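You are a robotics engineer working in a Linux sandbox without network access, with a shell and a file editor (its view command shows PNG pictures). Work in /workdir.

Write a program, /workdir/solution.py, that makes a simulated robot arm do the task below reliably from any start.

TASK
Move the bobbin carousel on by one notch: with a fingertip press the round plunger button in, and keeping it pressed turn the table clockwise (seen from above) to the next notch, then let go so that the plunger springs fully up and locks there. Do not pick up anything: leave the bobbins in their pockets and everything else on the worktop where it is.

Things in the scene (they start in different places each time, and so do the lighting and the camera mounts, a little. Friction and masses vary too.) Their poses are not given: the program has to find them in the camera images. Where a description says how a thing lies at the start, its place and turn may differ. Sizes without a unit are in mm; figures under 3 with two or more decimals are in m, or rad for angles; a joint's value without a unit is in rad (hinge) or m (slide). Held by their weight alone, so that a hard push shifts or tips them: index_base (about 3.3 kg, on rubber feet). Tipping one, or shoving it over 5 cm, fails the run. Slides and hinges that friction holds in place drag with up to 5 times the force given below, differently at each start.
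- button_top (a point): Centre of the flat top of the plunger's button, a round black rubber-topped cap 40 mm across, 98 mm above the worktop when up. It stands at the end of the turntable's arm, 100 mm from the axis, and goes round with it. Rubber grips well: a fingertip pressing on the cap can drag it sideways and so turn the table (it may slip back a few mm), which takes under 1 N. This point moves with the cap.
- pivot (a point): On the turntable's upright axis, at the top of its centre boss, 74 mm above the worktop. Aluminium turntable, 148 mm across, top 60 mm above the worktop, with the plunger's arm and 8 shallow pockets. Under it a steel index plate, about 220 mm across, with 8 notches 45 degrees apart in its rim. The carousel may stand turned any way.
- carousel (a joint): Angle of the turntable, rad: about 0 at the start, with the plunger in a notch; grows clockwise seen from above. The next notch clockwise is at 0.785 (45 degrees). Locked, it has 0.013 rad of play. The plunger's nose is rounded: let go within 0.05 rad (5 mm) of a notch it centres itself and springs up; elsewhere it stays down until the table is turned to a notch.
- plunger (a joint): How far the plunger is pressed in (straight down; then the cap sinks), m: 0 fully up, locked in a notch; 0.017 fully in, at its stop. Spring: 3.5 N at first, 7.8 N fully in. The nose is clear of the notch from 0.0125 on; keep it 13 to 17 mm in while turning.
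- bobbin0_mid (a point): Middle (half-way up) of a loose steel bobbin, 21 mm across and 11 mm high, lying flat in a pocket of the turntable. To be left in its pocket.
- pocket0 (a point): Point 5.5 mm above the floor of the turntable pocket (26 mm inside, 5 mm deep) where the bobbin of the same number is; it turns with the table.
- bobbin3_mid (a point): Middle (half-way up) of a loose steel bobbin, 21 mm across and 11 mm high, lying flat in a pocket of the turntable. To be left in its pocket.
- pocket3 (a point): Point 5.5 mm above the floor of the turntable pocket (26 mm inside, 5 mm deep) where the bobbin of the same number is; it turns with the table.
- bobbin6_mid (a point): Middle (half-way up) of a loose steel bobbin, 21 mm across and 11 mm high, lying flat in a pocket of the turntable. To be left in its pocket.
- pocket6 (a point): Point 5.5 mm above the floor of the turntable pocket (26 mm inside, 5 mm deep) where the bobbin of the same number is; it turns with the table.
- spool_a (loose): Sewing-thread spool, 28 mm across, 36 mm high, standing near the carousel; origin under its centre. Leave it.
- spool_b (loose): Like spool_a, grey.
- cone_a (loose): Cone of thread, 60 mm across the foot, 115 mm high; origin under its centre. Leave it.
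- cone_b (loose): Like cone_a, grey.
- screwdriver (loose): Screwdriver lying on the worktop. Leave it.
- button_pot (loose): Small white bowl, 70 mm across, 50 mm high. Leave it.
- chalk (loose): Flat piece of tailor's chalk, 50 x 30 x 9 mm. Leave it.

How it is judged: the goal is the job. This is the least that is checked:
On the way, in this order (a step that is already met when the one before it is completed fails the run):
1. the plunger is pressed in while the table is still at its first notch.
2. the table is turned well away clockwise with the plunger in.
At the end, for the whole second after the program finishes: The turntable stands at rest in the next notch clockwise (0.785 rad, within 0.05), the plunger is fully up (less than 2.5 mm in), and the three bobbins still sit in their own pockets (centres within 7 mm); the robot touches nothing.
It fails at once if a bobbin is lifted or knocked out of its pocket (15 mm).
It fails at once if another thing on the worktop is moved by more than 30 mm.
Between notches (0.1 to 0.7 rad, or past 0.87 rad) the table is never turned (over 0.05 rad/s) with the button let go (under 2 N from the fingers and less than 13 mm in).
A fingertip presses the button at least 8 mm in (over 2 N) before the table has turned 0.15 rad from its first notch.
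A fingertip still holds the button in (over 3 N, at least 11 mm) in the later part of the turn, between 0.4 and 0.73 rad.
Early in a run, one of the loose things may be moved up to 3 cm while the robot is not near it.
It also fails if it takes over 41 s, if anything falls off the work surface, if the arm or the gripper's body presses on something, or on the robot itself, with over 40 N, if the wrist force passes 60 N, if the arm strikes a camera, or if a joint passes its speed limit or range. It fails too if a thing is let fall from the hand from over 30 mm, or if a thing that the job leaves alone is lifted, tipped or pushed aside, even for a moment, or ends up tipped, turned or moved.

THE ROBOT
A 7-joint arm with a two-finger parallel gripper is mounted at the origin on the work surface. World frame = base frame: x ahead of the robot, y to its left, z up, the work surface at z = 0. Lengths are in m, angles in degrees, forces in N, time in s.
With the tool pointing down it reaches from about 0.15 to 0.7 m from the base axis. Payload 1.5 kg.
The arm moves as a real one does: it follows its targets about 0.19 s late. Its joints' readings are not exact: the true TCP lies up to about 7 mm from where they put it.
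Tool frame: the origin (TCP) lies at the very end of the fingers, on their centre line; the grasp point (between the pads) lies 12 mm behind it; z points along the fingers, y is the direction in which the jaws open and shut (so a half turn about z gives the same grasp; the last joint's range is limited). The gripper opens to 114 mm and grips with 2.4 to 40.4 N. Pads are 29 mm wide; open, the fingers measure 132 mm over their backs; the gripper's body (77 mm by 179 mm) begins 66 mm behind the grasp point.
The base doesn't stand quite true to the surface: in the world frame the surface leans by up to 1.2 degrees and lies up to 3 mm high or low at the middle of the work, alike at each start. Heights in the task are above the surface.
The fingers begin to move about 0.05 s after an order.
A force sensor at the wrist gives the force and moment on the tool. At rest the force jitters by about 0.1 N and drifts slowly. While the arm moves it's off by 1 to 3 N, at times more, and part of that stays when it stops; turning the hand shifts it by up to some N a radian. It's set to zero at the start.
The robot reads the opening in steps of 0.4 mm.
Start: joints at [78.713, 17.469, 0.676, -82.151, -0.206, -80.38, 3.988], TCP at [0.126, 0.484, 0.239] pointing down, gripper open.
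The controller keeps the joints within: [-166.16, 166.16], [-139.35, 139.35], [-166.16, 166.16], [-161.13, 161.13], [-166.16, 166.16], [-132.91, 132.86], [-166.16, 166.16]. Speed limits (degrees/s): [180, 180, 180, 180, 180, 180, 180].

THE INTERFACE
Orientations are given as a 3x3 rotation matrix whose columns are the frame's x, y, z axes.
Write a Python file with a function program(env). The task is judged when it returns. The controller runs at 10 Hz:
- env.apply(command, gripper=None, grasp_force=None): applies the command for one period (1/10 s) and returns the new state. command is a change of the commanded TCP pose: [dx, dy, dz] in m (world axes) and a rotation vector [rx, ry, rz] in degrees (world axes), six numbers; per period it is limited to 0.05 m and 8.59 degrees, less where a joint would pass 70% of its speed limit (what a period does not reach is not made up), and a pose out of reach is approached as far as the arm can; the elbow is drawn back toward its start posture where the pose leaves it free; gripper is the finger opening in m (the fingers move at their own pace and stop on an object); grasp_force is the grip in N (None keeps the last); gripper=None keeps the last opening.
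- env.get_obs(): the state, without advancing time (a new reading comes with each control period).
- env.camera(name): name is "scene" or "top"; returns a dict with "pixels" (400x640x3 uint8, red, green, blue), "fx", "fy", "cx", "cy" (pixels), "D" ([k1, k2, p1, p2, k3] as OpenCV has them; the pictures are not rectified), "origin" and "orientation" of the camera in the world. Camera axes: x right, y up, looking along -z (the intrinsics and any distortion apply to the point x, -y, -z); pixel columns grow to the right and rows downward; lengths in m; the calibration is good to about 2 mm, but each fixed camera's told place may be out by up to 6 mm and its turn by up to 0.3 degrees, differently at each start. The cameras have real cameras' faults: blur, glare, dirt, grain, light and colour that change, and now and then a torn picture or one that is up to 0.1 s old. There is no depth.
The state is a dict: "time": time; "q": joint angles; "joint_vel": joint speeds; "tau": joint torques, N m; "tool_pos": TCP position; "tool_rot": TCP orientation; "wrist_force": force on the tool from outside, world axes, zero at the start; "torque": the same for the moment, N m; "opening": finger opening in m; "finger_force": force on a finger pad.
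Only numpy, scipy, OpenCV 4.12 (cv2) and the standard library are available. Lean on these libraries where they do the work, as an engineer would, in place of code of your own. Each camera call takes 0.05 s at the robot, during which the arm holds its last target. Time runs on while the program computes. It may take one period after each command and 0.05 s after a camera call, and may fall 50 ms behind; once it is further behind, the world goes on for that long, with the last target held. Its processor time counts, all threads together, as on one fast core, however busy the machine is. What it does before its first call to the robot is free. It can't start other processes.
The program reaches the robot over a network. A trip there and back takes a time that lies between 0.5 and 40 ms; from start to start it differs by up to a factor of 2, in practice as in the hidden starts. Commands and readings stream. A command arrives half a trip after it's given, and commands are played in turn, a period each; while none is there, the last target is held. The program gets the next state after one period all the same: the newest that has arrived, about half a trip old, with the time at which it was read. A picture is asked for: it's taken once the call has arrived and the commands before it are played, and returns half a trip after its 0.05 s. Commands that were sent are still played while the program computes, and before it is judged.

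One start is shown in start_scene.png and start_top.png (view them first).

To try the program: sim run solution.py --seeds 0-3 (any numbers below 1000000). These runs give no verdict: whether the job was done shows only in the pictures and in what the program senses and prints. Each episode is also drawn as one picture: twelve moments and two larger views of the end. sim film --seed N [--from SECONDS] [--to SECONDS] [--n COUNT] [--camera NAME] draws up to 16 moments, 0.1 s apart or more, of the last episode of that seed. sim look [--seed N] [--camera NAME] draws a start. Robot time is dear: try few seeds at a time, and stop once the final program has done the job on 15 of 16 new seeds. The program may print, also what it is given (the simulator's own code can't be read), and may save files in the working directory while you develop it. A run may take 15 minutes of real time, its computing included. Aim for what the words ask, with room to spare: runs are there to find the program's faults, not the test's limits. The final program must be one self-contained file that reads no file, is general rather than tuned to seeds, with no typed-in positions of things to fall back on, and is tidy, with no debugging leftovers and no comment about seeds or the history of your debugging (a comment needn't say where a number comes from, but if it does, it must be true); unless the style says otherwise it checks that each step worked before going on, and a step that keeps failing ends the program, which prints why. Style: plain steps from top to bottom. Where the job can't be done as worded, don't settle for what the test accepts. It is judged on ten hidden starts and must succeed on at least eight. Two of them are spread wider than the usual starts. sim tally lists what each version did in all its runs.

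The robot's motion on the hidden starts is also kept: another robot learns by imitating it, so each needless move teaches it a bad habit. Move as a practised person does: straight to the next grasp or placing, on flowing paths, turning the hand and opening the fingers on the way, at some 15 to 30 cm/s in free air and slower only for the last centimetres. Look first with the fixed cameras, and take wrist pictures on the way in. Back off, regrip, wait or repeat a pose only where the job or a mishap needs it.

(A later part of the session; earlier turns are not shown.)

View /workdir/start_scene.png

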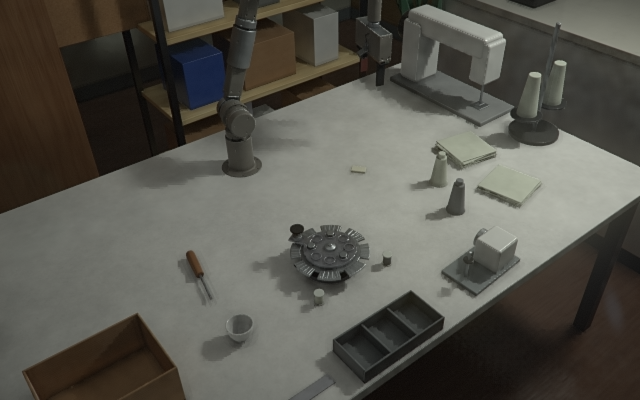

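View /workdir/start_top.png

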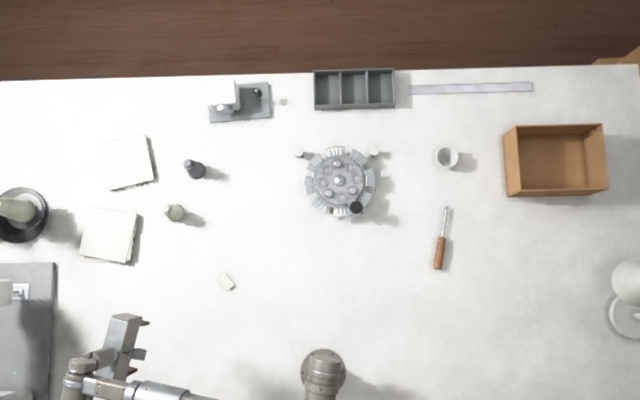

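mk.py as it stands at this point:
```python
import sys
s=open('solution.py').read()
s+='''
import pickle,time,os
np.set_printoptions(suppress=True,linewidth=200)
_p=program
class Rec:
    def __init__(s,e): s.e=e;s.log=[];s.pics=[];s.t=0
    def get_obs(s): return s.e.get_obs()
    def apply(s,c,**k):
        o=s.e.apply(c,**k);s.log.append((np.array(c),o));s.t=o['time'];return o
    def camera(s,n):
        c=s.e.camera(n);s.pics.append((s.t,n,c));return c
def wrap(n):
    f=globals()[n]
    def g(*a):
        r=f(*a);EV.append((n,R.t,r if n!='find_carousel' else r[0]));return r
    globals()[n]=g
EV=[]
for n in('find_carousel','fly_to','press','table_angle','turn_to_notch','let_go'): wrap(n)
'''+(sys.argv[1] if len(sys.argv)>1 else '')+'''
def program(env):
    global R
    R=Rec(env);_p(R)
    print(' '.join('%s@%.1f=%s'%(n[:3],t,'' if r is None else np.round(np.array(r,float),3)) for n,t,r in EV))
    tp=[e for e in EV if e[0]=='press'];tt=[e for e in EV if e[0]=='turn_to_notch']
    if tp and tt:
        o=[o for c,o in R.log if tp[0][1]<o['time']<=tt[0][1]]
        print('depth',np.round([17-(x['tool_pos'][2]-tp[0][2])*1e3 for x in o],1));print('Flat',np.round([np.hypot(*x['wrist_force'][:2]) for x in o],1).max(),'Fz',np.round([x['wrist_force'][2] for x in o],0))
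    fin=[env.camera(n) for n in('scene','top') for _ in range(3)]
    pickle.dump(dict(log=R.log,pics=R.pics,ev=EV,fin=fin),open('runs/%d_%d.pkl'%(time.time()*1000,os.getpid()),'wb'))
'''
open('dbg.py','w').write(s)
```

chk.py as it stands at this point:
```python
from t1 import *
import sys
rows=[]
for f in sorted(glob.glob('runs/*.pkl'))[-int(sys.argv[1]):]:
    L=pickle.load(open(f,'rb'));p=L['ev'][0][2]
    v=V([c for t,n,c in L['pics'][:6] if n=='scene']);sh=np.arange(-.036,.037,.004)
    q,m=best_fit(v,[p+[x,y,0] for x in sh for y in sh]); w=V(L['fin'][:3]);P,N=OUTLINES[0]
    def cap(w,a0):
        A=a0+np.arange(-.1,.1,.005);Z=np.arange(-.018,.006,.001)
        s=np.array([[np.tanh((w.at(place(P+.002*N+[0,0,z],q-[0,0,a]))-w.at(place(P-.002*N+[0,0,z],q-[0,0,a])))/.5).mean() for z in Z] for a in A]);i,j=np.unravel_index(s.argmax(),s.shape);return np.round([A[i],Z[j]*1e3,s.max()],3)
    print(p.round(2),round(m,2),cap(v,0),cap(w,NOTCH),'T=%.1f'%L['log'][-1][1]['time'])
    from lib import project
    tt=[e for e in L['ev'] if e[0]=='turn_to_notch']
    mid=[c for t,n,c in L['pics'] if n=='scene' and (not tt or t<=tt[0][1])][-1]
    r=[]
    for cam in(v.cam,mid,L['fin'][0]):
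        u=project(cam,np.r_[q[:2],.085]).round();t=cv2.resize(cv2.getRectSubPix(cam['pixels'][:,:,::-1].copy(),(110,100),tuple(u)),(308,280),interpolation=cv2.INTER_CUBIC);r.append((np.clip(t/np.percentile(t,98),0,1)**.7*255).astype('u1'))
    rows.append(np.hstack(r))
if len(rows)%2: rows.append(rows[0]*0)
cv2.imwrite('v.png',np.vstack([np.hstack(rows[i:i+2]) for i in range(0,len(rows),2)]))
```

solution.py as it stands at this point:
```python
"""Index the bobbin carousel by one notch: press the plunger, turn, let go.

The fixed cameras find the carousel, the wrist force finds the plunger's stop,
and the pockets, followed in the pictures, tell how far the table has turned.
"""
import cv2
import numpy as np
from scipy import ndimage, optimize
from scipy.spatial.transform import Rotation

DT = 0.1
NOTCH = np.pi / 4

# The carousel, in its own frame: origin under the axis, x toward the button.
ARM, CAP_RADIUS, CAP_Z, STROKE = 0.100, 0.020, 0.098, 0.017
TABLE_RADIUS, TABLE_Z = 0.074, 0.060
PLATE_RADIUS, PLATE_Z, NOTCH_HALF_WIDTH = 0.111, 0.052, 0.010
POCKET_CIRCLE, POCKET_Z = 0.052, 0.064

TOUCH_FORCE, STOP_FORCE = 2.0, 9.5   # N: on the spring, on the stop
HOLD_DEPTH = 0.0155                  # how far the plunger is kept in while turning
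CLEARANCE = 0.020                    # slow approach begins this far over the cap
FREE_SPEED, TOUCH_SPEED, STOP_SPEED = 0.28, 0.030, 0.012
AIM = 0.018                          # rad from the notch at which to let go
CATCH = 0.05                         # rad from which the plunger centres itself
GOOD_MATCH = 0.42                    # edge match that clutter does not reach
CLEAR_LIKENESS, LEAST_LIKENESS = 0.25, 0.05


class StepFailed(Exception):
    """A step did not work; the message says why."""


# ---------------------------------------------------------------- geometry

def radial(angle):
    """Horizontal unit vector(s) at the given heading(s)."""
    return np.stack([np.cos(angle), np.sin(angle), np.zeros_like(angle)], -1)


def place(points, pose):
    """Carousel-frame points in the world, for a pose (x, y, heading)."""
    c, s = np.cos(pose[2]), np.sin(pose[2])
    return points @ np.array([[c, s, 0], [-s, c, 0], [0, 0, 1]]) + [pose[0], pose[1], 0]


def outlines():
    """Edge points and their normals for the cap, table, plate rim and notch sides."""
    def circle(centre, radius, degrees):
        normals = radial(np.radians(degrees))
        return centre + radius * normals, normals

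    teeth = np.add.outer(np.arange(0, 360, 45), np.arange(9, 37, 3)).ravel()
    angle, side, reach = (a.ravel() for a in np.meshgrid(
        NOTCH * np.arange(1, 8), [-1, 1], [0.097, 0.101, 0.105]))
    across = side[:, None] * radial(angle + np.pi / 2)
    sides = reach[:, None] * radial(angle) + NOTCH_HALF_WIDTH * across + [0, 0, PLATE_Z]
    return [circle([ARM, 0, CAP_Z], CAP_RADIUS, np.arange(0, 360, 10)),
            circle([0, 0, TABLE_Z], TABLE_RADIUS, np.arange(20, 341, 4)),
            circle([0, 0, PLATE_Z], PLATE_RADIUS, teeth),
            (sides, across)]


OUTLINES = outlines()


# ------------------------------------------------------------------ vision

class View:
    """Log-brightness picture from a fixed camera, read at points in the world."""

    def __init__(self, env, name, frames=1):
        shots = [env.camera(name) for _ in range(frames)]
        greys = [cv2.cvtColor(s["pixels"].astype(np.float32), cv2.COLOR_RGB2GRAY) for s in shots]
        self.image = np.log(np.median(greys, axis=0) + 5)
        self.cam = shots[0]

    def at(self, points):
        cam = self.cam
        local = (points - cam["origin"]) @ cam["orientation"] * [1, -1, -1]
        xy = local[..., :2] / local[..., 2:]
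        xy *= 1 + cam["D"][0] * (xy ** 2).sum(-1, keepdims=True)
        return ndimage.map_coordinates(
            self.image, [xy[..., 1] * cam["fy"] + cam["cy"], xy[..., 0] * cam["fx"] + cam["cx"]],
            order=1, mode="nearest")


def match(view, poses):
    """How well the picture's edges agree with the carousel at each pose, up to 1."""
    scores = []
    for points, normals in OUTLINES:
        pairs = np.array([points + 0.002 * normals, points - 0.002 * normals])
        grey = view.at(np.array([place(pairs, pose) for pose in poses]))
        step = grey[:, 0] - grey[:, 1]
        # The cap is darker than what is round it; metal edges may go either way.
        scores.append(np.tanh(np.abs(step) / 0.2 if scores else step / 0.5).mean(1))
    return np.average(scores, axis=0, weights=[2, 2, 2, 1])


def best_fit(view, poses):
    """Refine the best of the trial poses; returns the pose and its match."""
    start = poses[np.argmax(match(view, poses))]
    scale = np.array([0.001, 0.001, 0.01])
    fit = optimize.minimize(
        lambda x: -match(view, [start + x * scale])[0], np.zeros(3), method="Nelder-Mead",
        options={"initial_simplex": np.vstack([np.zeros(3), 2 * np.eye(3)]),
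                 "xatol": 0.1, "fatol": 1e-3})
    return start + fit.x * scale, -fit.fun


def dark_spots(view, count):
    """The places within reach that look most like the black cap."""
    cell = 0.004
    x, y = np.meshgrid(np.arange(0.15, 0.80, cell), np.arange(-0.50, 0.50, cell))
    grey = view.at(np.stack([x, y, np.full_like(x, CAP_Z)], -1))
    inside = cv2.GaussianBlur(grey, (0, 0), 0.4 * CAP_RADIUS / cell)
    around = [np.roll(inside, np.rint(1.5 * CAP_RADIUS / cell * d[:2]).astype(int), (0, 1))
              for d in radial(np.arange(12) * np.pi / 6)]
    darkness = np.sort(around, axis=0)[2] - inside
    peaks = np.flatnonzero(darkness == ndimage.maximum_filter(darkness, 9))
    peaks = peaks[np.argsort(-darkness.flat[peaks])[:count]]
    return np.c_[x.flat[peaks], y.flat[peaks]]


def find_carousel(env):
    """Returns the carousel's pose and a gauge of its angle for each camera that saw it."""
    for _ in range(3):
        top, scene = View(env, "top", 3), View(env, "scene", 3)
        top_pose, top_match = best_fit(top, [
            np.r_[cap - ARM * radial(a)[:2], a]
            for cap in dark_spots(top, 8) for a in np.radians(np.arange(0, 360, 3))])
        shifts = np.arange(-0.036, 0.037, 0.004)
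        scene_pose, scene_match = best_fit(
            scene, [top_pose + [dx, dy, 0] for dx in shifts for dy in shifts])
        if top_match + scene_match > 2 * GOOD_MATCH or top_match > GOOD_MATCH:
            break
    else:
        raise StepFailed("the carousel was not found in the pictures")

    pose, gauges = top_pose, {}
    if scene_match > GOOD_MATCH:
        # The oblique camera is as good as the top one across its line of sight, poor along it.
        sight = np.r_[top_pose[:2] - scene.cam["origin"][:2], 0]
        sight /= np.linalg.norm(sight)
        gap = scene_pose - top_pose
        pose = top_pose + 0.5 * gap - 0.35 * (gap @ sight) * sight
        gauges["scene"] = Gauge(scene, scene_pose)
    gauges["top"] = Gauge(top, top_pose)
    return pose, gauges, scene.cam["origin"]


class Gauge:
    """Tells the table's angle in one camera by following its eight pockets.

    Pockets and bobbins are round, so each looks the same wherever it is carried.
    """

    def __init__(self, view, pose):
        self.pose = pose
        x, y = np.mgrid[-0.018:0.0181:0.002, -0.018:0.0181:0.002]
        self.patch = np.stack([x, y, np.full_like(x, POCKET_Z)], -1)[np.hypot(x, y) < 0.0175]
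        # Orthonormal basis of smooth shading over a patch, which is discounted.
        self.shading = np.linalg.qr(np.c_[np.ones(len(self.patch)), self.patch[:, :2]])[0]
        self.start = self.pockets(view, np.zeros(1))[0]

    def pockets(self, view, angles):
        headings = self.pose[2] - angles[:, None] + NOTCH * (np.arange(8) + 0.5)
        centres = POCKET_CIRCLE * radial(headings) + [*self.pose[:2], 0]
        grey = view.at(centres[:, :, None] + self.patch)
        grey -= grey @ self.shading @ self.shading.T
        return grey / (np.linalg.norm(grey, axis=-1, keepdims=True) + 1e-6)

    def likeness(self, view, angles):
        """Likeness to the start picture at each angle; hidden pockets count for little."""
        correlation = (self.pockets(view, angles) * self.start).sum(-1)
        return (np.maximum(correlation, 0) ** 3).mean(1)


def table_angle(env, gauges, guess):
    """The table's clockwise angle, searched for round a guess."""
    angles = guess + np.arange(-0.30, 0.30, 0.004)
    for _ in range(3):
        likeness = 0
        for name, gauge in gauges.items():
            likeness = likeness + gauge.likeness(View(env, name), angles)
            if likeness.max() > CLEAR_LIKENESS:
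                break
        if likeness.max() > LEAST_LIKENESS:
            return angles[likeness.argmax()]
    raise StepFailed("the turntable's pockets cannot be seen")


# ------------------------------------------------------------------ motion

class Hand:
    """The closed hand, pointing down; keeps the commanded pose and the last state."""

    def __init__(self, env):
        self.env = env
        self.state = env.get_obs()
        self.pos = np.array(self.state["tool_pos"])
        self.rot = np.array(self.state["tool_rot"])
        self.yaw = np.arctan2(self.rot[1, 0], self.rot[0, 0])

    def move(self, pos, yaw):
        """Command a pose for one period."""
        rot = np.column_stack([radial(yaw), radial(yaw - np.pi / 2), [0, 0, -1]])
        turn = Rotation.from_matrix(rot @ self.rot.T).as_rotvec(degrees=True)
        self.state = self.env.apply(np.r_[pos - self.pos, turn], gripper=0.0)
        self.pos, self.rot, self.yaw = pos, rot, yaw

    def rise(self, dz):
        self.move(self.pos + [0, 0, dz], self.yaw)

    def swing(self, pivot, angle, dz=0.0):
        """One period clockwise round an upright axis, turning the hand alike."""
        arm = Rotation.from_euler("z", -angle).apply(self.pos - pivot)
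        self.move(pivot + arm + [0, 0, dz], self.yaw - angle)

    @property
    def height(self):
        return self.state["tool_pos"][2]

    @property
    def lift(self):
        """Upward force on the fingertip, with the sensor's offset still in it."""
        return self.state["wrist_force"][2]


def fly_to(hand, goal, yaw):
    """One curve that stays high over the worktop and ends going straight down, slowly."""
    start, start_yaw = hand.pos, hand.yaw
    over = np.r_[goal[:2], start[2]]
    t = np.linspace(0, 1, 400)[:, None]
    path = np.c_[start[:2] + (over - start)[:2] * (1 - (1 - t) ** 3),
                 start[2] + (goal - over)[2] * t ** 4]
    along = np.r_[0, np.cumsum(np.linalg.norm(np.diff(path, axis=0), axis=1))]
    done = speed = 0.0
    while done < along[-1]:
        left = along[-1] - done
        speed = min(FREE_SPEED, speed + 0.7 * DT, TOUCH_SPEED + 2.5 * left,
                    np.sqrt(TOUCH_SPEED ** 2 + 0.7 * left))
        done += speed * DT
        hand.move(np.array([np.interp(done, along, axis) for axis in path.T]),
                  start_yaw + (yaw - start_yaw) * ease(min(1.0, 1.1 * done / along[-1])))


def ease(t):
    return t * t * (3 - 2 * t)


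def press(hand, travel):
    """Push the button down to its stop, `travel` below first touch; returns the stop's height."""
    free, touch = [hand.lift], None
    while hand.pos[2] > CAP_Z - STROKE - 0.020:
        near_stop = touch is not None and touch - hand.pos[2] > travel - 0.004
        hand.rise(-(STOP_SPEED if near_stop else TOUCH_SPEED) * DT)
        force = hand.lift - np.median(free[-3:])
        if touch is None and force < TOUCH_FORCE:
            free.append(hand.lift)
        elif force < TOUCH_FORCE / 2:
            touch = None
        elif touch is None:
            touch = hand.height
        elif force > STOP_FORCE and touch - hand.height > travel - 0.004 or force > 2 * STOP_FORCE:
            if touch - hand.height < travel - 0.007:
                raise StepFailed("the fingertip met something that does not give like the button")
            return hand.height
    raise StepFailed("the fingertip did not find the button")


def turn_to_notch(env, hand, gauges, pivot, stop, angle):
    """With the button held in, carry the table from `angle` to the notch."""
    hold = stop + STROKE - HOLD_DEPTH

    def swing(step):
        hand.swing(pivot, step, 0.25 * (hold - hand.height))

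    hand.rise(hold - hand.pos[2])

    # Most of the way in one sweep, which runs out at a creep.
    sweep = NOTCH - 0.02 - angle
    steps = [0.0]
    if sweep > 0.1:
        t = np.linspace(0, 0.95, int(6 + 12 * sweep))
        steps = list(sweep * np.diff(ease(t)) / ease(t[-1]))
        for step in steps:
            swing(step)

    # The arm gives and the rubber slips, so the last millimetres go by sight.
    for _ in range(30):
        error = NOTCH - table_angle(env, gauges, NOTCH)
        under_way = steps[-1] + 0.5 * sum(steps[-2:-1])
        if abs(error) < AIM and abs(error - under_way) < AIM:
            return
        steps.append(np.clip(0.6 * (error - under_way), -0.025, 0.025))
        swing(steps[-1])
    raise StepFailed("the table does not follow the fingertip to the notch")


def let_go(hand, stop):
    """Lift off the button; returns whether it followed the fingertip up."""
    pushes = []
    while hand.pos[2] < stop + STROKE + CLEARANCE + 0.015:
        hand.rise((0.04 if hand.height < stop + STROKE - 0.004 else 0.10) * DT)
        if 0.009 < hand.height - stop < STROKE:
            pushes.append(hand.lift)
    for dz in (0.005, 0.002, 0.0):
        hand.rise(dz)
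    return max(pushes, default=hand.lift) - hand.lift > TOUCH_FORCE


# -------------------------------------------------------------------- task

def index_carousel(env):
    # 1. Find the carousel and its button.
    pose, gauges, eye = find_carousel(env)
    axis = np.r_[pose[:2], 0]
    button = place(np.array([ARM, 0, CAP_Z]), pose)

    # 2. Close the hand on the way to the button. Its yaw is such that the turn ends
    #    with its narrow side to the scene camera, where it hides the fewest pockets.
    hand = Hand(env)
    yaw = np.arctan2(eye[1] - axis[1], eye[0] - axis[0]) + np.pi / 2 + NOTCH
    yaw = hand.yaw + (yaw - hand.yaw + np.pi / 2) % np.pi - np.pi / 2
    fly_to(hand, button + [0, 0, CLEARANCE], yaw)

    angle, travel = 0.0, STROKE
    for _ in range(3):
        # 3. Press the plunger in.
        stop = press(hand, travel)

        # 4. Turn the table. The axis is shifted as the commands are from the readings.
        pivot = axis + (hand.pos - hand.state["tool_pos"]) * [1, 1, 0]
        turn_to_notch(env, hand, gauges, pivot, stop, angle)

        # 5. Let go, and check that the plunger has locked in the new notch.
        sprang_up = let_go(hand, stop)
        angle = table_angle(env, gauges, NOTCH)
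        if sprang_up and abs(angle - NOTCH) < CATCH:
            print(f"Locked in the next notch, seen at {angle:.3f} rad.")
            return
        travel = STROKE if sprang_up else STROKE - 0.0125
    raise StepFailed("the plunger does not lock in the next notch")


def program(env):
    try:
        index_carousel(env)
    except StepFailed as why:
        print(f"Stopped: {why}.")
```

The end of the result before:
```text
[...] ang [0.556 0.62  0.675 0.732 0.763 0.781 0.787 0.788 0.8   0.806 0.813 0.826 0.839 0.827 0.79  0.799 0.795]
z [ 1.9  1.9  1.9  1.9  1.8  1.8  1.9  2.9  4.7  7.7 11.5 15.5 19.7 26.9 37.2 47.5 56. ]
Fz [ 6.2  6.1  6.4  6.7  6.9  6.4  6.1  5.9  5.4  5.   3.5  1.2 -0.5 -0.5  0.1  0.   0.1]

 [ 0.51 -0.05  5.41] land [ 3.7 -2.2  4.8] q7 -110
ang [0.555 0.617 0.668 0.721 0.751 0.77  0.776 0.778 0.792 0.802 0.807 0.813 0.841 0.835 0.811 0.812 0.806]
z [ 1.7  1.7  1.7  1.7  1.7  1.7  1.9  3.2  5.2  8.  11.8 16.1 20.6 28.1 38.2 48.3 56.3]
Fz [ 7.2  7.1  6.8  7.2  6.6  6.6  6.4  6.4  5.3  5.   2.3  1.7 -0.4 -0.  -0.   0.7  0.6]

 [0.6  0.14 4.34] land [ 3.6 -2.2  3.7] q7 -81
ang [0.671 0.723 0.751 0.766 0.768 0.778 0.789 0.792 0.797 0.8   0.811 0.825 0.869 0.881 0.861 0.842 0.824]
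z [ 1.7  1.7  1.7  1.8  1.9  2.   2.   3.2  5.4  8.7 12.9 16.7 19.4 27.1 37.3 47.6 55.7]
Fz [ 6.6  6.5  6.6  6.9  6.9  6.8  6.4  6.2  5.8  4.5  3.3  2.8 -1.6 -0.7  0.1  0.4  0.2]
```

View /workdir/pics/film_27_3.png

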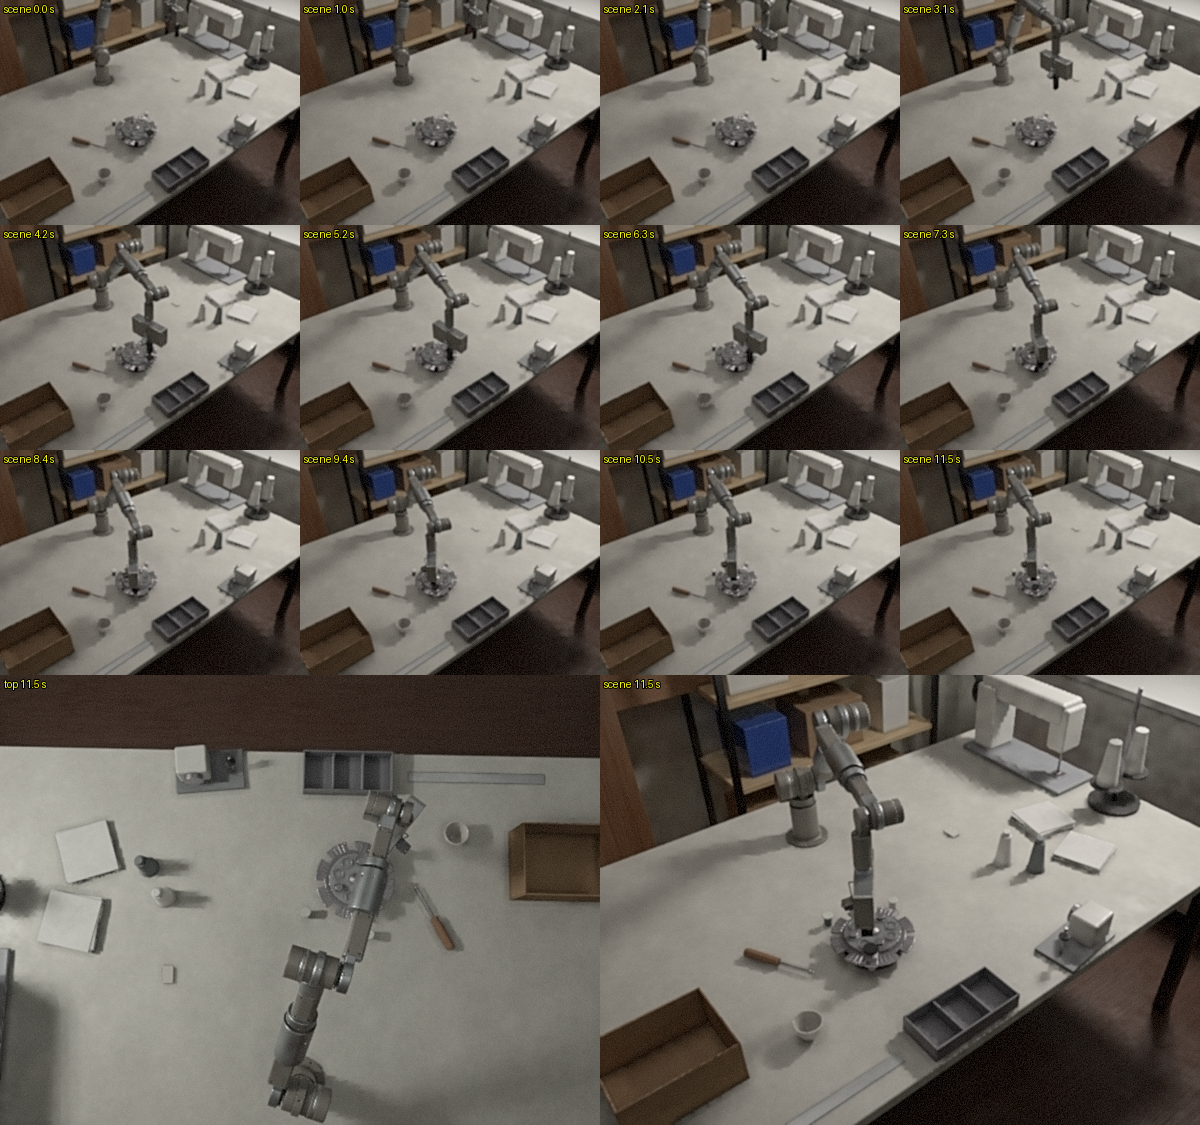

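```bash
cd /workdir; python3 - <<'E'
s=open('solution.py').read()
def rep(a,b):
    global s
    assert a in s,a
    s=s.replace(a,b)
a=s.index("TOUCH_FORCE, STOP_FORCE =");b=s.index("\n\nclass StepFailed")
s=s[:a]+'''NOSE_CLEAR = 0.0125                  # depth at which the plunger rests between notches
CATCH = 0.05                         # rad from a notch within which it centres itself

TOUCH_FORCE, STOP_FORCE = 2.0, 10.5  # N upward: on the spring, on the stop
JAM_FORCE = 12.0                     # N sideways: the table is not turning
HOLD_DEPTH = 0.0155                  # how far the plunger is kept in while turning
CLEARANCE = 0.020                    # the slow approach begins this far over the cap
FREE_SPEED, TOUCH_SPEED, STOP_SPEED = 0.28, 0.030, 0.012
RELEASE_ANGLE = NOTCH - 0.006        # the table runs on a little as the finger unloads
RELEASE_WINDOW = 0.018

GOOD_MATCH = 0.42                    # edge match needed to believe a carousel pose
CLEAR_LIKENESS = 0.25                # pocket likeness at which one camera is enough
LEAST_LIKENESS = 0.05                # below this the pockets count as unseen
'''+s[b:]
rep('''def table_angle(env, gauges, guess):
    """The table's clockwise angle, searched for round a guess."""
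    angles = guess +''','''def table_angle(env, gauges):
    """The table's clockwise angle, once it is near the next notch."""
    angles = NOTCH +''')
rep("error = NOTCH - table_angle(env, gauges, NOTCH)","error = RELEASE_ANGLE - table_angle(env, gauges)")
rep("table_angle(env, gauges, NOTCH)","table_angle(env, gauges)")
rep("abs(error) < AIM and abs(error - under_way) < AIM","max(abs(error), abs(error - under_way)) < RELEASE_WINDOW")
rep("free[-3:]","free[-5:]")
rep("0.009 < hand.height","NOSE_LIFT < hand.height".replace("NOSE_LIFT","STROKE - NOSE_CLEAR + 0.003"))
rep("STROKE - 0.0125","STROKE - NOSE_CLEAR")
rep('''(hold - hand.height))
''','''(hold - hand.height))
        if np.hypot(*hand.state["wrist_force"][:2]) > JAM_FORCE:
            raise StepFailed("the table does not turn")
''')
rep('''"""Returns the carousel's pose and a gauge of its angle for each camera that saw it."""''','''"""Returns the carousel's pose, a gauge per camera that saw it, and the scene camera's place."""''')
rep("if top_match + scene_match > 2 * GOOD_MATCH or top_match > GOOD_MATCH:","if max(top_match, (top_match + scene_match) / 2) > GOOD_MATCH:")
rep('''        elif force > STOP_FORCE and touch - hand.height > travel - 0.004 or force > 2 * STOP_FORCE:
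            if touch - hand.height < travel - 0.007:
                raise StepFailed("the fingertip met something that does not give like the button")
            return hand.height
''','''        elif force > STOP_FORCE and touch - hand.height > travel - 0.004:
            return hand.height
        elif force > 2 * STOP_FORCE:
            if touch - hand.height > travel - 0.007:   # the first touch was felt late
                return hand.height
            raise StepFailed("the fingertip met something that does not give like the button")
''')
rep("def index_carousel(env):","def index_carousel(env, hand):")
rep("    hand = Hand(env)\n    yaw =","    yaw =")
rep('''    try:
        index_carousel(env)
    except StepFailed as why:
        print(f"Stopped: {why}.")
''','''    hand = Hand(env)
    try:
        index_carousel(env, hand)
    except StepFailed as why:
        print(f"Stopped: {why}.")
        while hand.pos[2] < CAP_Z + 2 * CLEARANCE:
            hand.rise(0.05 * DT)
''')
rep('''def ease(t):
    return t * t * (3 - 2 * t)


''','')
rep('''def fly_to(''','''def ease(t):
    """Smooth step from 0 to 1."""
    return t * t * (3 - 2 * t)


def fly_to(''')
open('solution.py','w').write(s)
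E
python3 mk.py '
_t=turn_to_notch
N=[0]
def turn_to_notch(*a):
    global RELEASE_ANGLE
    RELEASE_ANGLE=NOTCH-(0.075 if N[0]==0 else .006);N[0]+=1
    return _t(*a)
'; sim run dbg.py --seeds 8,9
python3 mk.py '
_f=find_carousel
def find_carousel(e):
    p,g,eye=_f(e); k=1 if p[2]<3 else -1
    return p+k*.011*radial(p[2]-.4)+.005*radial(p[2]+1.2),g,eye
'; sim run dbg.py --seeds 10-12; python3 chk.py 5
```

View /workdir/v.png

```text
seed 8: ran (16.23 s, 0.08 s of it while the program computed)
  peaks (forces smoothed over 0.04 s; joint_speed as a share of its limit): {'wrist_N': 14.79, 'joint_speed': 0.3}
  printed:
    Locked in the next notch, seen at 0.765 rad.
    fin@0.0=[0.472 0.051 1.37 ] fly@3.1= pre@4.8=0.084 tab@6.2=0.613 tab@6.4=0.697 tab@6.6=0.729 tab@6.7=0.733 tab@6.9=0.733 tab@7.1=0.733 tab@7.2=0.733 tab@7.4=0.733 tab@7.6=0.733 tab@7.7=0.733 tab@7.9=0.733 tab@8.1=0.733 tab@8.2=0.733 tab@8.4=0.733 tab@8.5=0.729 tab@8.7=0.725 tur@8.7= let@10.0=0.0 tab@10.0=0.725 pre@13.1=0.084 tab@13.2=0.769 tur@13.2= let@14.5=1.0 tab@14.5=0.765
    depth [17.1 17.1 16.9 16.1 15.5 15.3 15.1 15.1 15.1 15.1 15.2 15.3 15.3 15.4 15.5 15.5 15.5 15.7 16.1 16.6 16.6 16.6 16.5 16.2 15.8 15.5 15.3 15.2 15.2 15.2]
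    Flat 2.4 Fz [15. 14.  9.  7.  7.  6.  6.  7.  7.  7.  7.  7.  7.  7.  7.  7.  6.  7.  7.  8.  8.  8.  7.  7.  7.  7.  7.  6.  7.  7.]
seed 9: ran (15.13 s, 0.1 s of it while the program computed)
  peaks (forces smoothed over 0.04 s; joint_speed as a share of its limit): {'wrist_N': 15.57, 'joint_speed': 0.31}
  printed:
    Locked in the next notch, seen at 0.781 rad.
    fin@0.0=[0.517 0.021 1.898] fly@3.3= pre@4.9=0.084 tab@6.4=0.685 tab@6.5=0.733 tab@6.7=0.741 tab@6.9=0.741 tab@7.0=0.741 tab@7.2=0.733 tab@7.4=0.725 tur@7.4= let@8.6=0.0 tab@8.6=0.709 pre@11.2=0.084 tab@11.3=0.725 tab@11.5=0.713 tab@11.6=0.717 tab@11.8=0.733 tab@12.0=0.741 tab@12.1=0.765 tur@12.1= let@13.4=1.0 tab@13.4=0.781
    depth [17.1 17.1 16.9 16.2 15.2 14.8 14.6 14.6 14.6 14.7 14.9 15.1 15.2 15.3 15.4 15.4 15.6 16.1 16.7 16.7 16.7]
    Flat 1.4 Fz [15. 14. 10.  6.  6.  6.  7.  7.  7.  7.  7.  6.  7.  7.  7.  7.  7.  7.  8.  8.  7.]
seed 8 drawn, picture: /workdir/pics/film_29_8.png
seed 9 drawn, picture: /workdir/pics/film_29_9.png
2 run
seed 10: ran (12.52 s, 0.11 s of it while the program computed)
  peaks (forces smoothed over 0.04 s; joint_speed as a share of its limit): {'wrist_N': 14.73, 'joint_speed': 0.32}
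  printed:
    Locked in the next notch, seen at 0.773 rad.
    fin@0.0=[ 0.615 -0.071  3.884] fly@4.1= pre@5.7=0.086 tab@7.2=0.737 tab@7.3=0.793 tab@7.5=0.801 tab@7.7=0.805 tab@7.8=0.805 tab@8.0=0.805 tab@8.2=0.805 tab@8.3=0.805 tab@8.5=0.805 tab@8.7=0.805 tab@8.8=0.805 tab@9.0=0.805 tab@9.2=0.805 tab@9.3=0.797 tab@9.5=0.777 tur@9.5= let@10.8=1.0 tab@10.8=0.773
    depth [17.1 17.1 16.9 16.8 16.5 16.1 15.7 15.5 15.4 15.3 15.3 15.3 15.4 15.4 15.5 15.5 15.5 15.5 15.5 15.5 15.6 15.7 15.7 15.7 15.7 15.7 15.7 15.7 15.7]
    Flat 2.8 Fz [14. 13.  8.  7.  7.  6.  6.  7.  6.  6.  7.  7.  7.  7.  6.  7.  7.  7.  7.  7.  7.  7.  7.  7.  7.  7.  7.  6.  6.]
seed 11: ran (10.22 s, 0.09 s of it while the program computed)
  peaks (forces smoothed over 0.04 s; joint_speed as a share of its limit): {'wrist_N': 16.28, 'joint_speed': 0.37}
  printed:
    Locked in the next notch, seen at 0.793 rad.
    fin@0.0=[ 0.523 -0.092  3.353] fly@3.8= pre@5.2=0.086 tab@6.7=0.665 tab@6.9=0.713 tab@7.1=0.729 tab@7.2=0.765 tur@7.2= let@8.5=1.0 tab@8.5=0.793
    depth [17.2 17.  16.8 16.2 15.6 15.5 15.4 15.4 15.5 15.7 15.6 15.4 15.5 15.5 15.7 15.7 15.8 15.8]
    Flat 4.8 Fz [17. 12.  7.  7.  7.  7.  7.  7.  7.  7.  6.  7.  7.  7.  7.  7.  7.  7.]
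seed 12: ran (12.06 s, 0.1 s of it while the program computed)
  peaks (forces smoothed over 0.04 s; joint_speed as a share of its limit): {'wrist_N': 13.44, 'joint_speed': 0.3}
  printed:
    Locked in the next notch, seen at 0.781 rad.
    fin@0.0=[0.646 0.111 4.186] fly@3.8= pre@5.5=0.085 tab@7.0=0.717 tab@7.1=0.789 tab@7.3=0.805 tab@7.5=0.809 tab@7.6=0.809 tab@7.8=0.809 tab@7.9=0.809 tab@8.1=0.809 tab@8.3=0.809 tab@8.4=0.809 tab@8.6=0.809 tab@8.8=0.805 tab@8.9=0.809 tab@9.1=0.793 tur@9.1= let@10.3=1.0 tab@10.3=0.781
    depth [17.1 17.1 16.9 16.9 16.7 16.4 16.  15.7 15.5 15.4 15.4 15.4 15.4 15.5 15.6 15.7 15.7 15.6 15.6 15.7 15.7 15.7 15.8 15.8 15.8 15.8 15.8 15.8]
    Flat 2.6 Fz [13. 13.  9.  8.  7.  7.  7.  7.  7.  6.  6.  7.  8.  7.  7.  7.  7.  7.  7.  7.  7.  7.  7.  7.  7.  7.  7.  7.]
seed 10 drawn, picture: /workdir/pics/film_32_10.png
seed 11 drawn, picture: /workdir/pics/film_32_11.png
seed 12 drawn, picture: /workdir/pics/film_32_12.png
3 run
[0.52 0.02 1.9 ] 0.79 [-0.005  0.     0.886] [ 0.755 -2.     0.897] T=13.4
[0.47 0.05 1.37] 0.7 [ 0.005 -1.     0.864] [ 0.765 -1.     0.872] T=14.5
[ 0.52 -0.09  3.35] 0.76 [0.005 0.    0.92 ] [ 0.795 -1.     0.918] T=8.5
[0.65 0.11 4.19] 0.55 [-0.055  5.     0.344] [ 0.805 -2.     0.577] T=10.3
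[ 0.61 -0.07  3.88] 0.76 [-0.005  0.     0.883] [ 0.785 -2.     0.875] T=10.8
```

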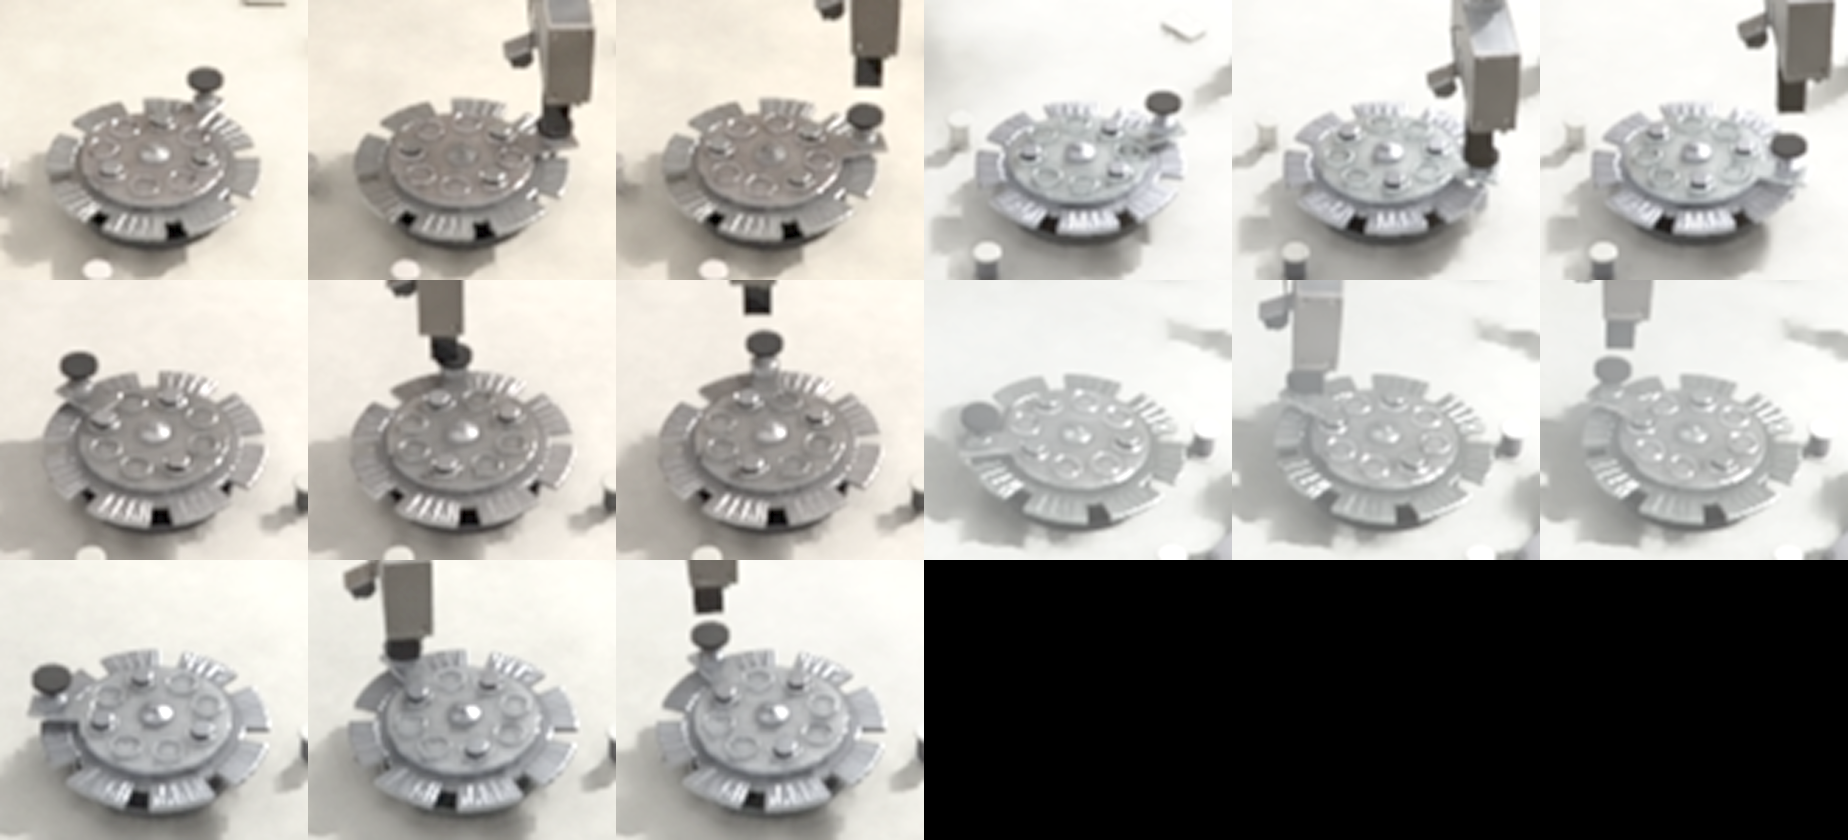

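```bash
cd /workdir; python3 - <<'E'
s=open('solution.py').read()
def rep(a,b):
    global s
    assert a in s,a
    s=s.replace(a,b)
rep("NOTCH - 0.02 - angle","NOTCH - 0.03 - angle")
rep("RELEASE_WINDOW = 0.018\n","RELEASE_WINDOW = 0.018\nSLACK = 0.055                        # rad the arm gives before the table turns back\n")
rep('''    for _ in range(30):
''','''    direction = 1
    for _ in range(30):
''')
rep('''        swing(steps[-1])
''','''        reverse = direction * error < -RELEASE_WINDOW
        if reverse:
            direction = -direction
        swing(steps[-1] + (direction * SLACK if reverse else 0.0))
''')
rep('''CLEARANCE = 0.020                    # the''','''CLEARANCE = 0.020                    # the''')
rep('''0.052, 0.064

NOSE''','''0.052, 0.064
NOSE''')
open('solution.py','w').write(s)
E
python3 mk.py '
_f=find_carousel
def find_carousel(e):
    p,g,eye=_f(e)
    return p-.014*radial(p[2]-.4),g,eye
'; sim run dbg.py --seeds 10,12 | grep -v -e depth -e drawn; python3 mk.py; sim run dbg.py --seeds 100-105 | grep -v drawn;  python3 chk.py 6
```

View /workdir/v.png

```text
seed 10: ran (11.17 s, 0.09 s of it while the program computed)
  peaks (forces smoothed over 0.04 s; joint_speed as a share of its limit): {'wrist_N': 14.28, 'joint_speed': 0.31}
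  printed:
    Locked in the next notch, seen at 0.777 rad.
    fin@0.0=[ 0.615 -0.071  3.884] fly@4.1= pre@5.7=0.086 tab@7.2=0.749 tab@7.3=0.805 tab@7.5=0.813 tab@7.7=0.809 tab@7.8=0.809 tab@8.0=0.805 tab@8.2=0.789 tur@8.2= let@9.4=1.0 tab@9.4=0.777
    Flat 2.7 Fz [14. 13.  9.  7.  7.  7.  6.  7.  6.  6.  7.  7.  6.  6.  6.  7.  7.  7.  7.  7.  7.]
seed 12: ran (11.07 s, 0.08 s of it while the program computed)
  peaks (forces smoothed over 0.04 s; joint_speed as a share of its limit): {'wrist_N': 13.19, 'joint_speed': 0.28}
  printed:
    Locked in the next notch, seen at 0.785 rad.
    fin@0.0=[0.646 0.111 4.186] fly@3.7= pre@5.4=0.085 tab@6.9=0.725 tab@7.1=0.793 tab@7.3=0.805 tab@7.4=0.809 tab@7.6=0.809 tab@7.8=0.809 tab@7.9=0.805 tab@8.1=0.793 tur@8.1= let@9.3=1.0 tab@9.3=0.785
    Flat 2.3 Fz [13. 13.  9.  8.  7.  7.  7.  7.  7.  6.  6.  7.  7.  7.  7.  7.  7.  7.  8.  7.  7.  7.]
2 run
seed 100: ran (10.27 s, 0.11 s of it while the program computed)
  peaks (forces smoothed over 0.04 s; joint_speed as a share of its limit): {'wrist_N': 15.06, 'joint_speed': 0.35}
  printed:
    Locked in the next notch, seen at 0.777 rad.
    fin@0.0=[ 0.547 -0.074  3.447] fly@3.8= pre@5.2=0.085 tab@6.7=0.645 tab@6.8=0.693 tab@7.0=0.721 tab@7.1=0.745 tab@7.3=0.765 tur@7.3= let@8.6=1.0 tab@8.6=0.777
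    depth [17.1 17.  16.9 16.2 15.7 15.5 15.3 15.3 15.3 15.4 15.4 15.1 14.8 14.7 14.7 14.8 15.  15.2 15.3]
    Flat 2.9 Fz [15. 12.  7.  7.  7.  7.  7.  7.  8.  7.  7.  7.  6.  7.  7.  7.  7.  7.  7.]
seed 101: ran (10.92 s, 0.11 s of it while the program computed)
  peaks (forces smoothed over 0.04 s; joint_speed as a share of its limit): {'wrist_N': 14.05, 'joint_speed': 0.33}
  printed:
    Locked in the next notch, seen at 0.797 rad.
    fin@0.0=[ 0.489 -0.15   0.047] fly@4.2= pre@5.8=0.086 tab@7.3=0.661 tab@7.5=0.721 tab@7.6=0.733 tab@7.8=0.761 tur@7.8= let@9.2=1.0 tab@9.2=0.797
    depth [17.1 17.1 17.  16.9 16.2 14.8 14.3 14.1 14.1 14.2 14.3 14.2 13.9 14.6 15.7 16.5 16.5 16.5]
    Flat 2.1 Fz [13. 14. 11.  8.  7.  7.  6.  6.  7.  7.  7.  6.  7.  7.  7. 11. 11. 11.]
seed 102: ran (10.18 s, 0.09 s of it while the program computed)
  peaks (forces smoothed over 0.04 s; joint_speed as a share of its limit): {'wrist_N': 15.96, 'joint_speed': 0.3}
  printed:
    Locked in the next notch, seen at 0.809 rad.
    fin@0.0=[0.512 0.091 4.813] fly@3.7= pre@5.4=0.085 tab@6.9=0.677 tab@7.0=0.729 tab@7.2=0.769 tur@7.2= let@8.4=1.0 tab@8.4=0.809
    depth [17.1 17.  16.8 16.7 16.3 15.9 15.6 15.4 15.2 15.1 15.  15.1 15.1 15.1 15.1 15.2 15.3]
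    Flat 2.4 Fz [16. 13.  8.  7.  7.  7.  6.  7.  7.  6.  6.  7.  7.  7.  7.  7.  7.]
seed 103: ran (10.22 s, 0.09 s of it while the program computed)
  peaks (forces smoothed over 0.04 s; joint_speed as a share of its limit): {'wrist_N': 17.11, 'joint_speed': 0.31}
  printed:
    Locked in the next notch, seen at 0.773 rad.
    fin@0.0=[ 0.548 -0.051  1.999] fly@3.5= pre@5.1=0.085 tab@6.6=0.633 tab@6.7=0.689 tab@6.9=0.725 tab@7.0=0.745 tab@7.2=0.761 tur@7.2= let@8.5=1.0 tab@8.5=0.773
    depth [17.1 17.  16.9 16.2 15.3 14.8 14.6 14.6 14.6 14.7 15.  15.1 15.2 15.3 15.4 15.4 15.3 15.3 15.3]
    Flat 1.8 Fz [17. 14. 10.  7.  6.  7.  7.  7.  7.  7.  7.  7.  6.  7.  7.  7.  6.  7.  7.]
seed 104: ran (10.63 s, 0.1 s of it while the program computed)
  peaks (forces smoothed over 0.04 s; joint_speed as a share of its limit): {'wrist_N': 13.76, 'joint_speed': 0.27}
  printed:
    Locked in the next notch, seen at 0.777 rad.
    fin@0.0=[0.631 0.165 3.925] fly@3.5= pre@5.2=0.084 tab@6.7=0.613 tab@6.8=0.649 tab@7.0=0.677 tab@7.2=0.701 tab@7.3=0.721 tab@7.5=0.745 tab@7.7=0.765 tur@7.7= let@8.9=1.0 tab@8.9=0.777
    depth [17.1 17.1 17.  16.9 16.5 16.1 15.8 15.6 15.4 15.3 15.2 14.8 14.3 13.7 13.3 13.4 13.9 14.3 14.7 15.1 15.3]
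    Flat 2.8 Fz [13. 14. 10.  7.  7.  7.  7.  7.  7.  7.  6.  6.  6.  6.  6.  6.  7.  7.  7.  7.  7.]
seed 105: ran (10.52 s, 0.1 s of it while the program computed)
  peaks (forces smoothed over 0.04 s; joint_speed as a share of its limit): {'wrist_N': 13.46, 'joint_speed': 0.29}
  printed:
    Locked in the next notch, seen at 0.805 rad.
    fin@0.0=[0.482 0.04  0.235] fly@3.6= pre@5.3=0.085 tab@6.8=0.657 tab@7.0=0.721 tab@7.2=0.741 tab@7.5=0.765 tur@7.5= let@8.8=1.0 tab@8.8=0.805
    depth [17.1 17.1 17.  16.9 16.8 15.9 14.7 13.8 13.5 13.  12.7 13.5 14.8 16.3 16.5 16.5 16.4 16.4]
    Flat 3.5 Fz [13. 14. 11.  9.  7.  6.  6.  6.  6.  6.  6.  7.  7.  8. 10. 10.  9.  9.]
6 run
[0.51 0.09 4.81] 0.66 [ 0.005 -1.     0.761] [0.73  5.    0.826] T=8.4
[ 0.55 -0.05  2.  ] 0.82 [-0.015 -1.     0.904] [ 0.745 -2.     0.868] T=8.5
[ 0.55 -0.07  3.45] 0.76 [0.    0.    0.737] [ 0.775 -1.     0.802] T=8.6
[ 0.49 -0.15  0.05] 0.66 [-0.005 -1.     0.783] [0.795 0.    0.778] T=9.2
[0.63 0.17 3.92] 0.73 [ 0.095 -8.     0.828] [ 0.805 -3.     0.831] T=8.9
[0.48 0.04 0.23] 0.66 [-0.015 -2.     0.86 ] [ 0.79  -1.     0.862] T=8.8
```

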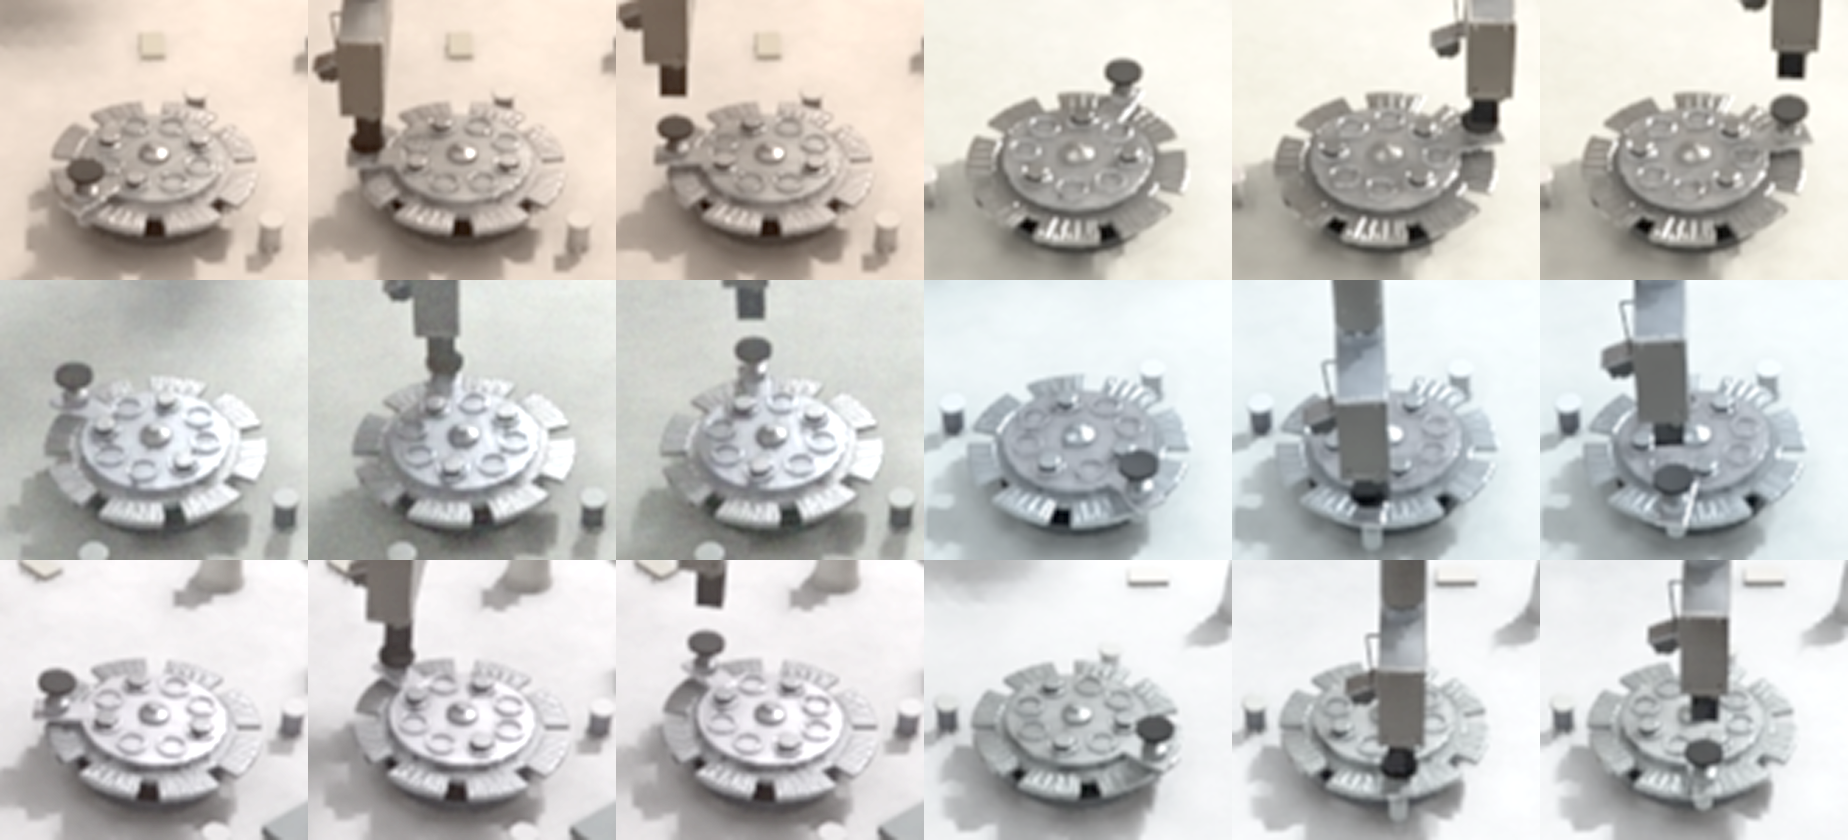

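```bash
cd /workdir; python3 - <<'E'
s=open('solution.py').read()
def rep(a,b):
    global s
    assert a in s,a
    s=s.replace(a,b)
rep("HOLD_DEPTH = 0.0155                  # how far the plunger is kept in while turning","HOLD_DEPTH = 0.0167                  # nearly fully in, as the arm may ride up in a turn")
rep('''        hand.swing(pivot, step, 0.25 * (hold - hand.height))
''','''        on_stop = hand.lift > STOP_FORCE
        hand.swing(pivot, step, 0.0001 if on_stop else 0.25 * (hold - hand.height))
''')
rep("int(6 + 12 * sweep)","int(6 + 15 * sweep)")
open('solution.py','w').write(s)
E
python3 mk.py; sim run dbg.py --seeds 101,104,105,3 | grep -v drawn
```

```text
seed 101: ran (11.12 s, 0.11 s of it while the program computed)
  peaks (forces smoothed over 0.04 s; joint_speed as a share of its limit): {'wrist_N': 14.33, 'joint_speed': 0.33}
  printed:
    Locked in the next notch, seen at 0.797 rad.
    fin@0.0=[ 0.489 -0.15   0.047] fly@4.2= pre@5.8=0.086 tab@7.5=0.673 tab@7.7=0.725 tab@7.8=0.737 tab@8.0=0.761 tur@8.0= let@9.3=1.0 tab@9.3=0.797
    depth [17.1 17.2 17.1 17.  16.9 16.5 16.3 16.2 16.1 16.1 16.2 16.2 16.  15.6 15.8 16.5 16.6 16.6 16.6 16.6]
    Flat 2.1 Fz [13. 14. 13. 11.  8.  7.  7.  7.  7.  7.  8.  7.  7.  7.  7.  9. 12. 13. 13. 13.]
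seed 104: ran (10.93 s, 0.1 s of it while the program computed)
  peaks (forces smoothed over 0.04 s; joint_speed as a share of its limit): {'wrist_N': 14.05, 'joint_speed': 0.26}
  printed:
    Locked in the next notch, seen at 0.777 rad.
    fin@0.0=[0.631 0.165 3.925] fly@3.5= pre@5.2=0.084 tab@6.8=0.625 tab@7.0=0.669 tab@7.2=0.689 tab@7.3=0.701 tab@7.5=0.725 tab@7.7=0.749 tab@7.8=0.765 tur@7.8= let@9.2=1.0 tab@9.2=0.777
    depth [17.1 17.1 17.  17.  16.9 16.9 16.9 17.  17.  17.  17.  17.  16.9 16.4 16.  15.3 15.  15.  15.3 15.7 16.  16.3 16.5]
    Flat 2.8 Fz [13. 14. 12. 10. 10.  9.  9.  9.  9.  8.  8.  8.  7.  7.  7.  7.  6.  7.  7.  7.  7.  7.  7.]
seed 105: ran (10.99 s, 0.1 s of it while the program computed)
  peaks (forces smoothed over 0.04 s; joint_speed as a share of its limit): {'wrist_N': 13.85, 'joint_speed': 0.29}
  printed:
    Locked in the next notch, seen at 0.805 rad.
    fin@0.0=[0.482 0.04  0.235] fly@3.6= pre@5.3=0.085 tab@7.0=0.653 tab@7.1=0.709 tab@7.4=0.737 tab@7.6=0.753 tab@7.8=0.773 tur@7.8= let@9.2=1.0 tab@9.2=0.805
    depth [17.1 17.1 17.1 17.  16.9 16.8 16.5 16.2 16.  15.7 15.3 14.9 15.5 16.5 16.7 16.6 16.6 16.6 16.5 16.5 16.5]
    Flat 2.7 Fz [13. 14. 13. 12. 10.  7.  7.  7.  7.  7.  6.  7.  7. 10. 12. 13. 12. 12. 12. 12. 11.]
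seed 3: ran (11.52 s, 0.08 s of it while the program computed)
  peaks (forces smoothed over 0.04 s; joint_speed as a share of its limit): {'wrist_N': 14.53, 'joint_speed': 0.3}
  printed:
    Locked in the next notch, seen at 0.797 rad.
    fin@0.0=[ 0.564 -0.147  0.138] fly@4.3= pre@6.0=0.086 tab@7.7=0.669 tab@7.9=0.705 tab@8.1=0.725 tab@8.2=0.753 tab@8.4=0.777 tur@8.4= let@9.8=1.0 tab@9.8=0.797
    depth [17.1 17.1 17.  16.9 16.5 16.1 16.  16.  16.  16.  16.2 16.3 16.3 15.9 16.1 16.6 16.6 16.6 16.6 16.6 16.5]
    Flat 2.3 Fz [14. 14. 12.  9.  7.  7.  7.  7.  7.  7.  7.  7.  6.  7.  7. 11. 14. 14. 13. 13. 13.]
4 run
```

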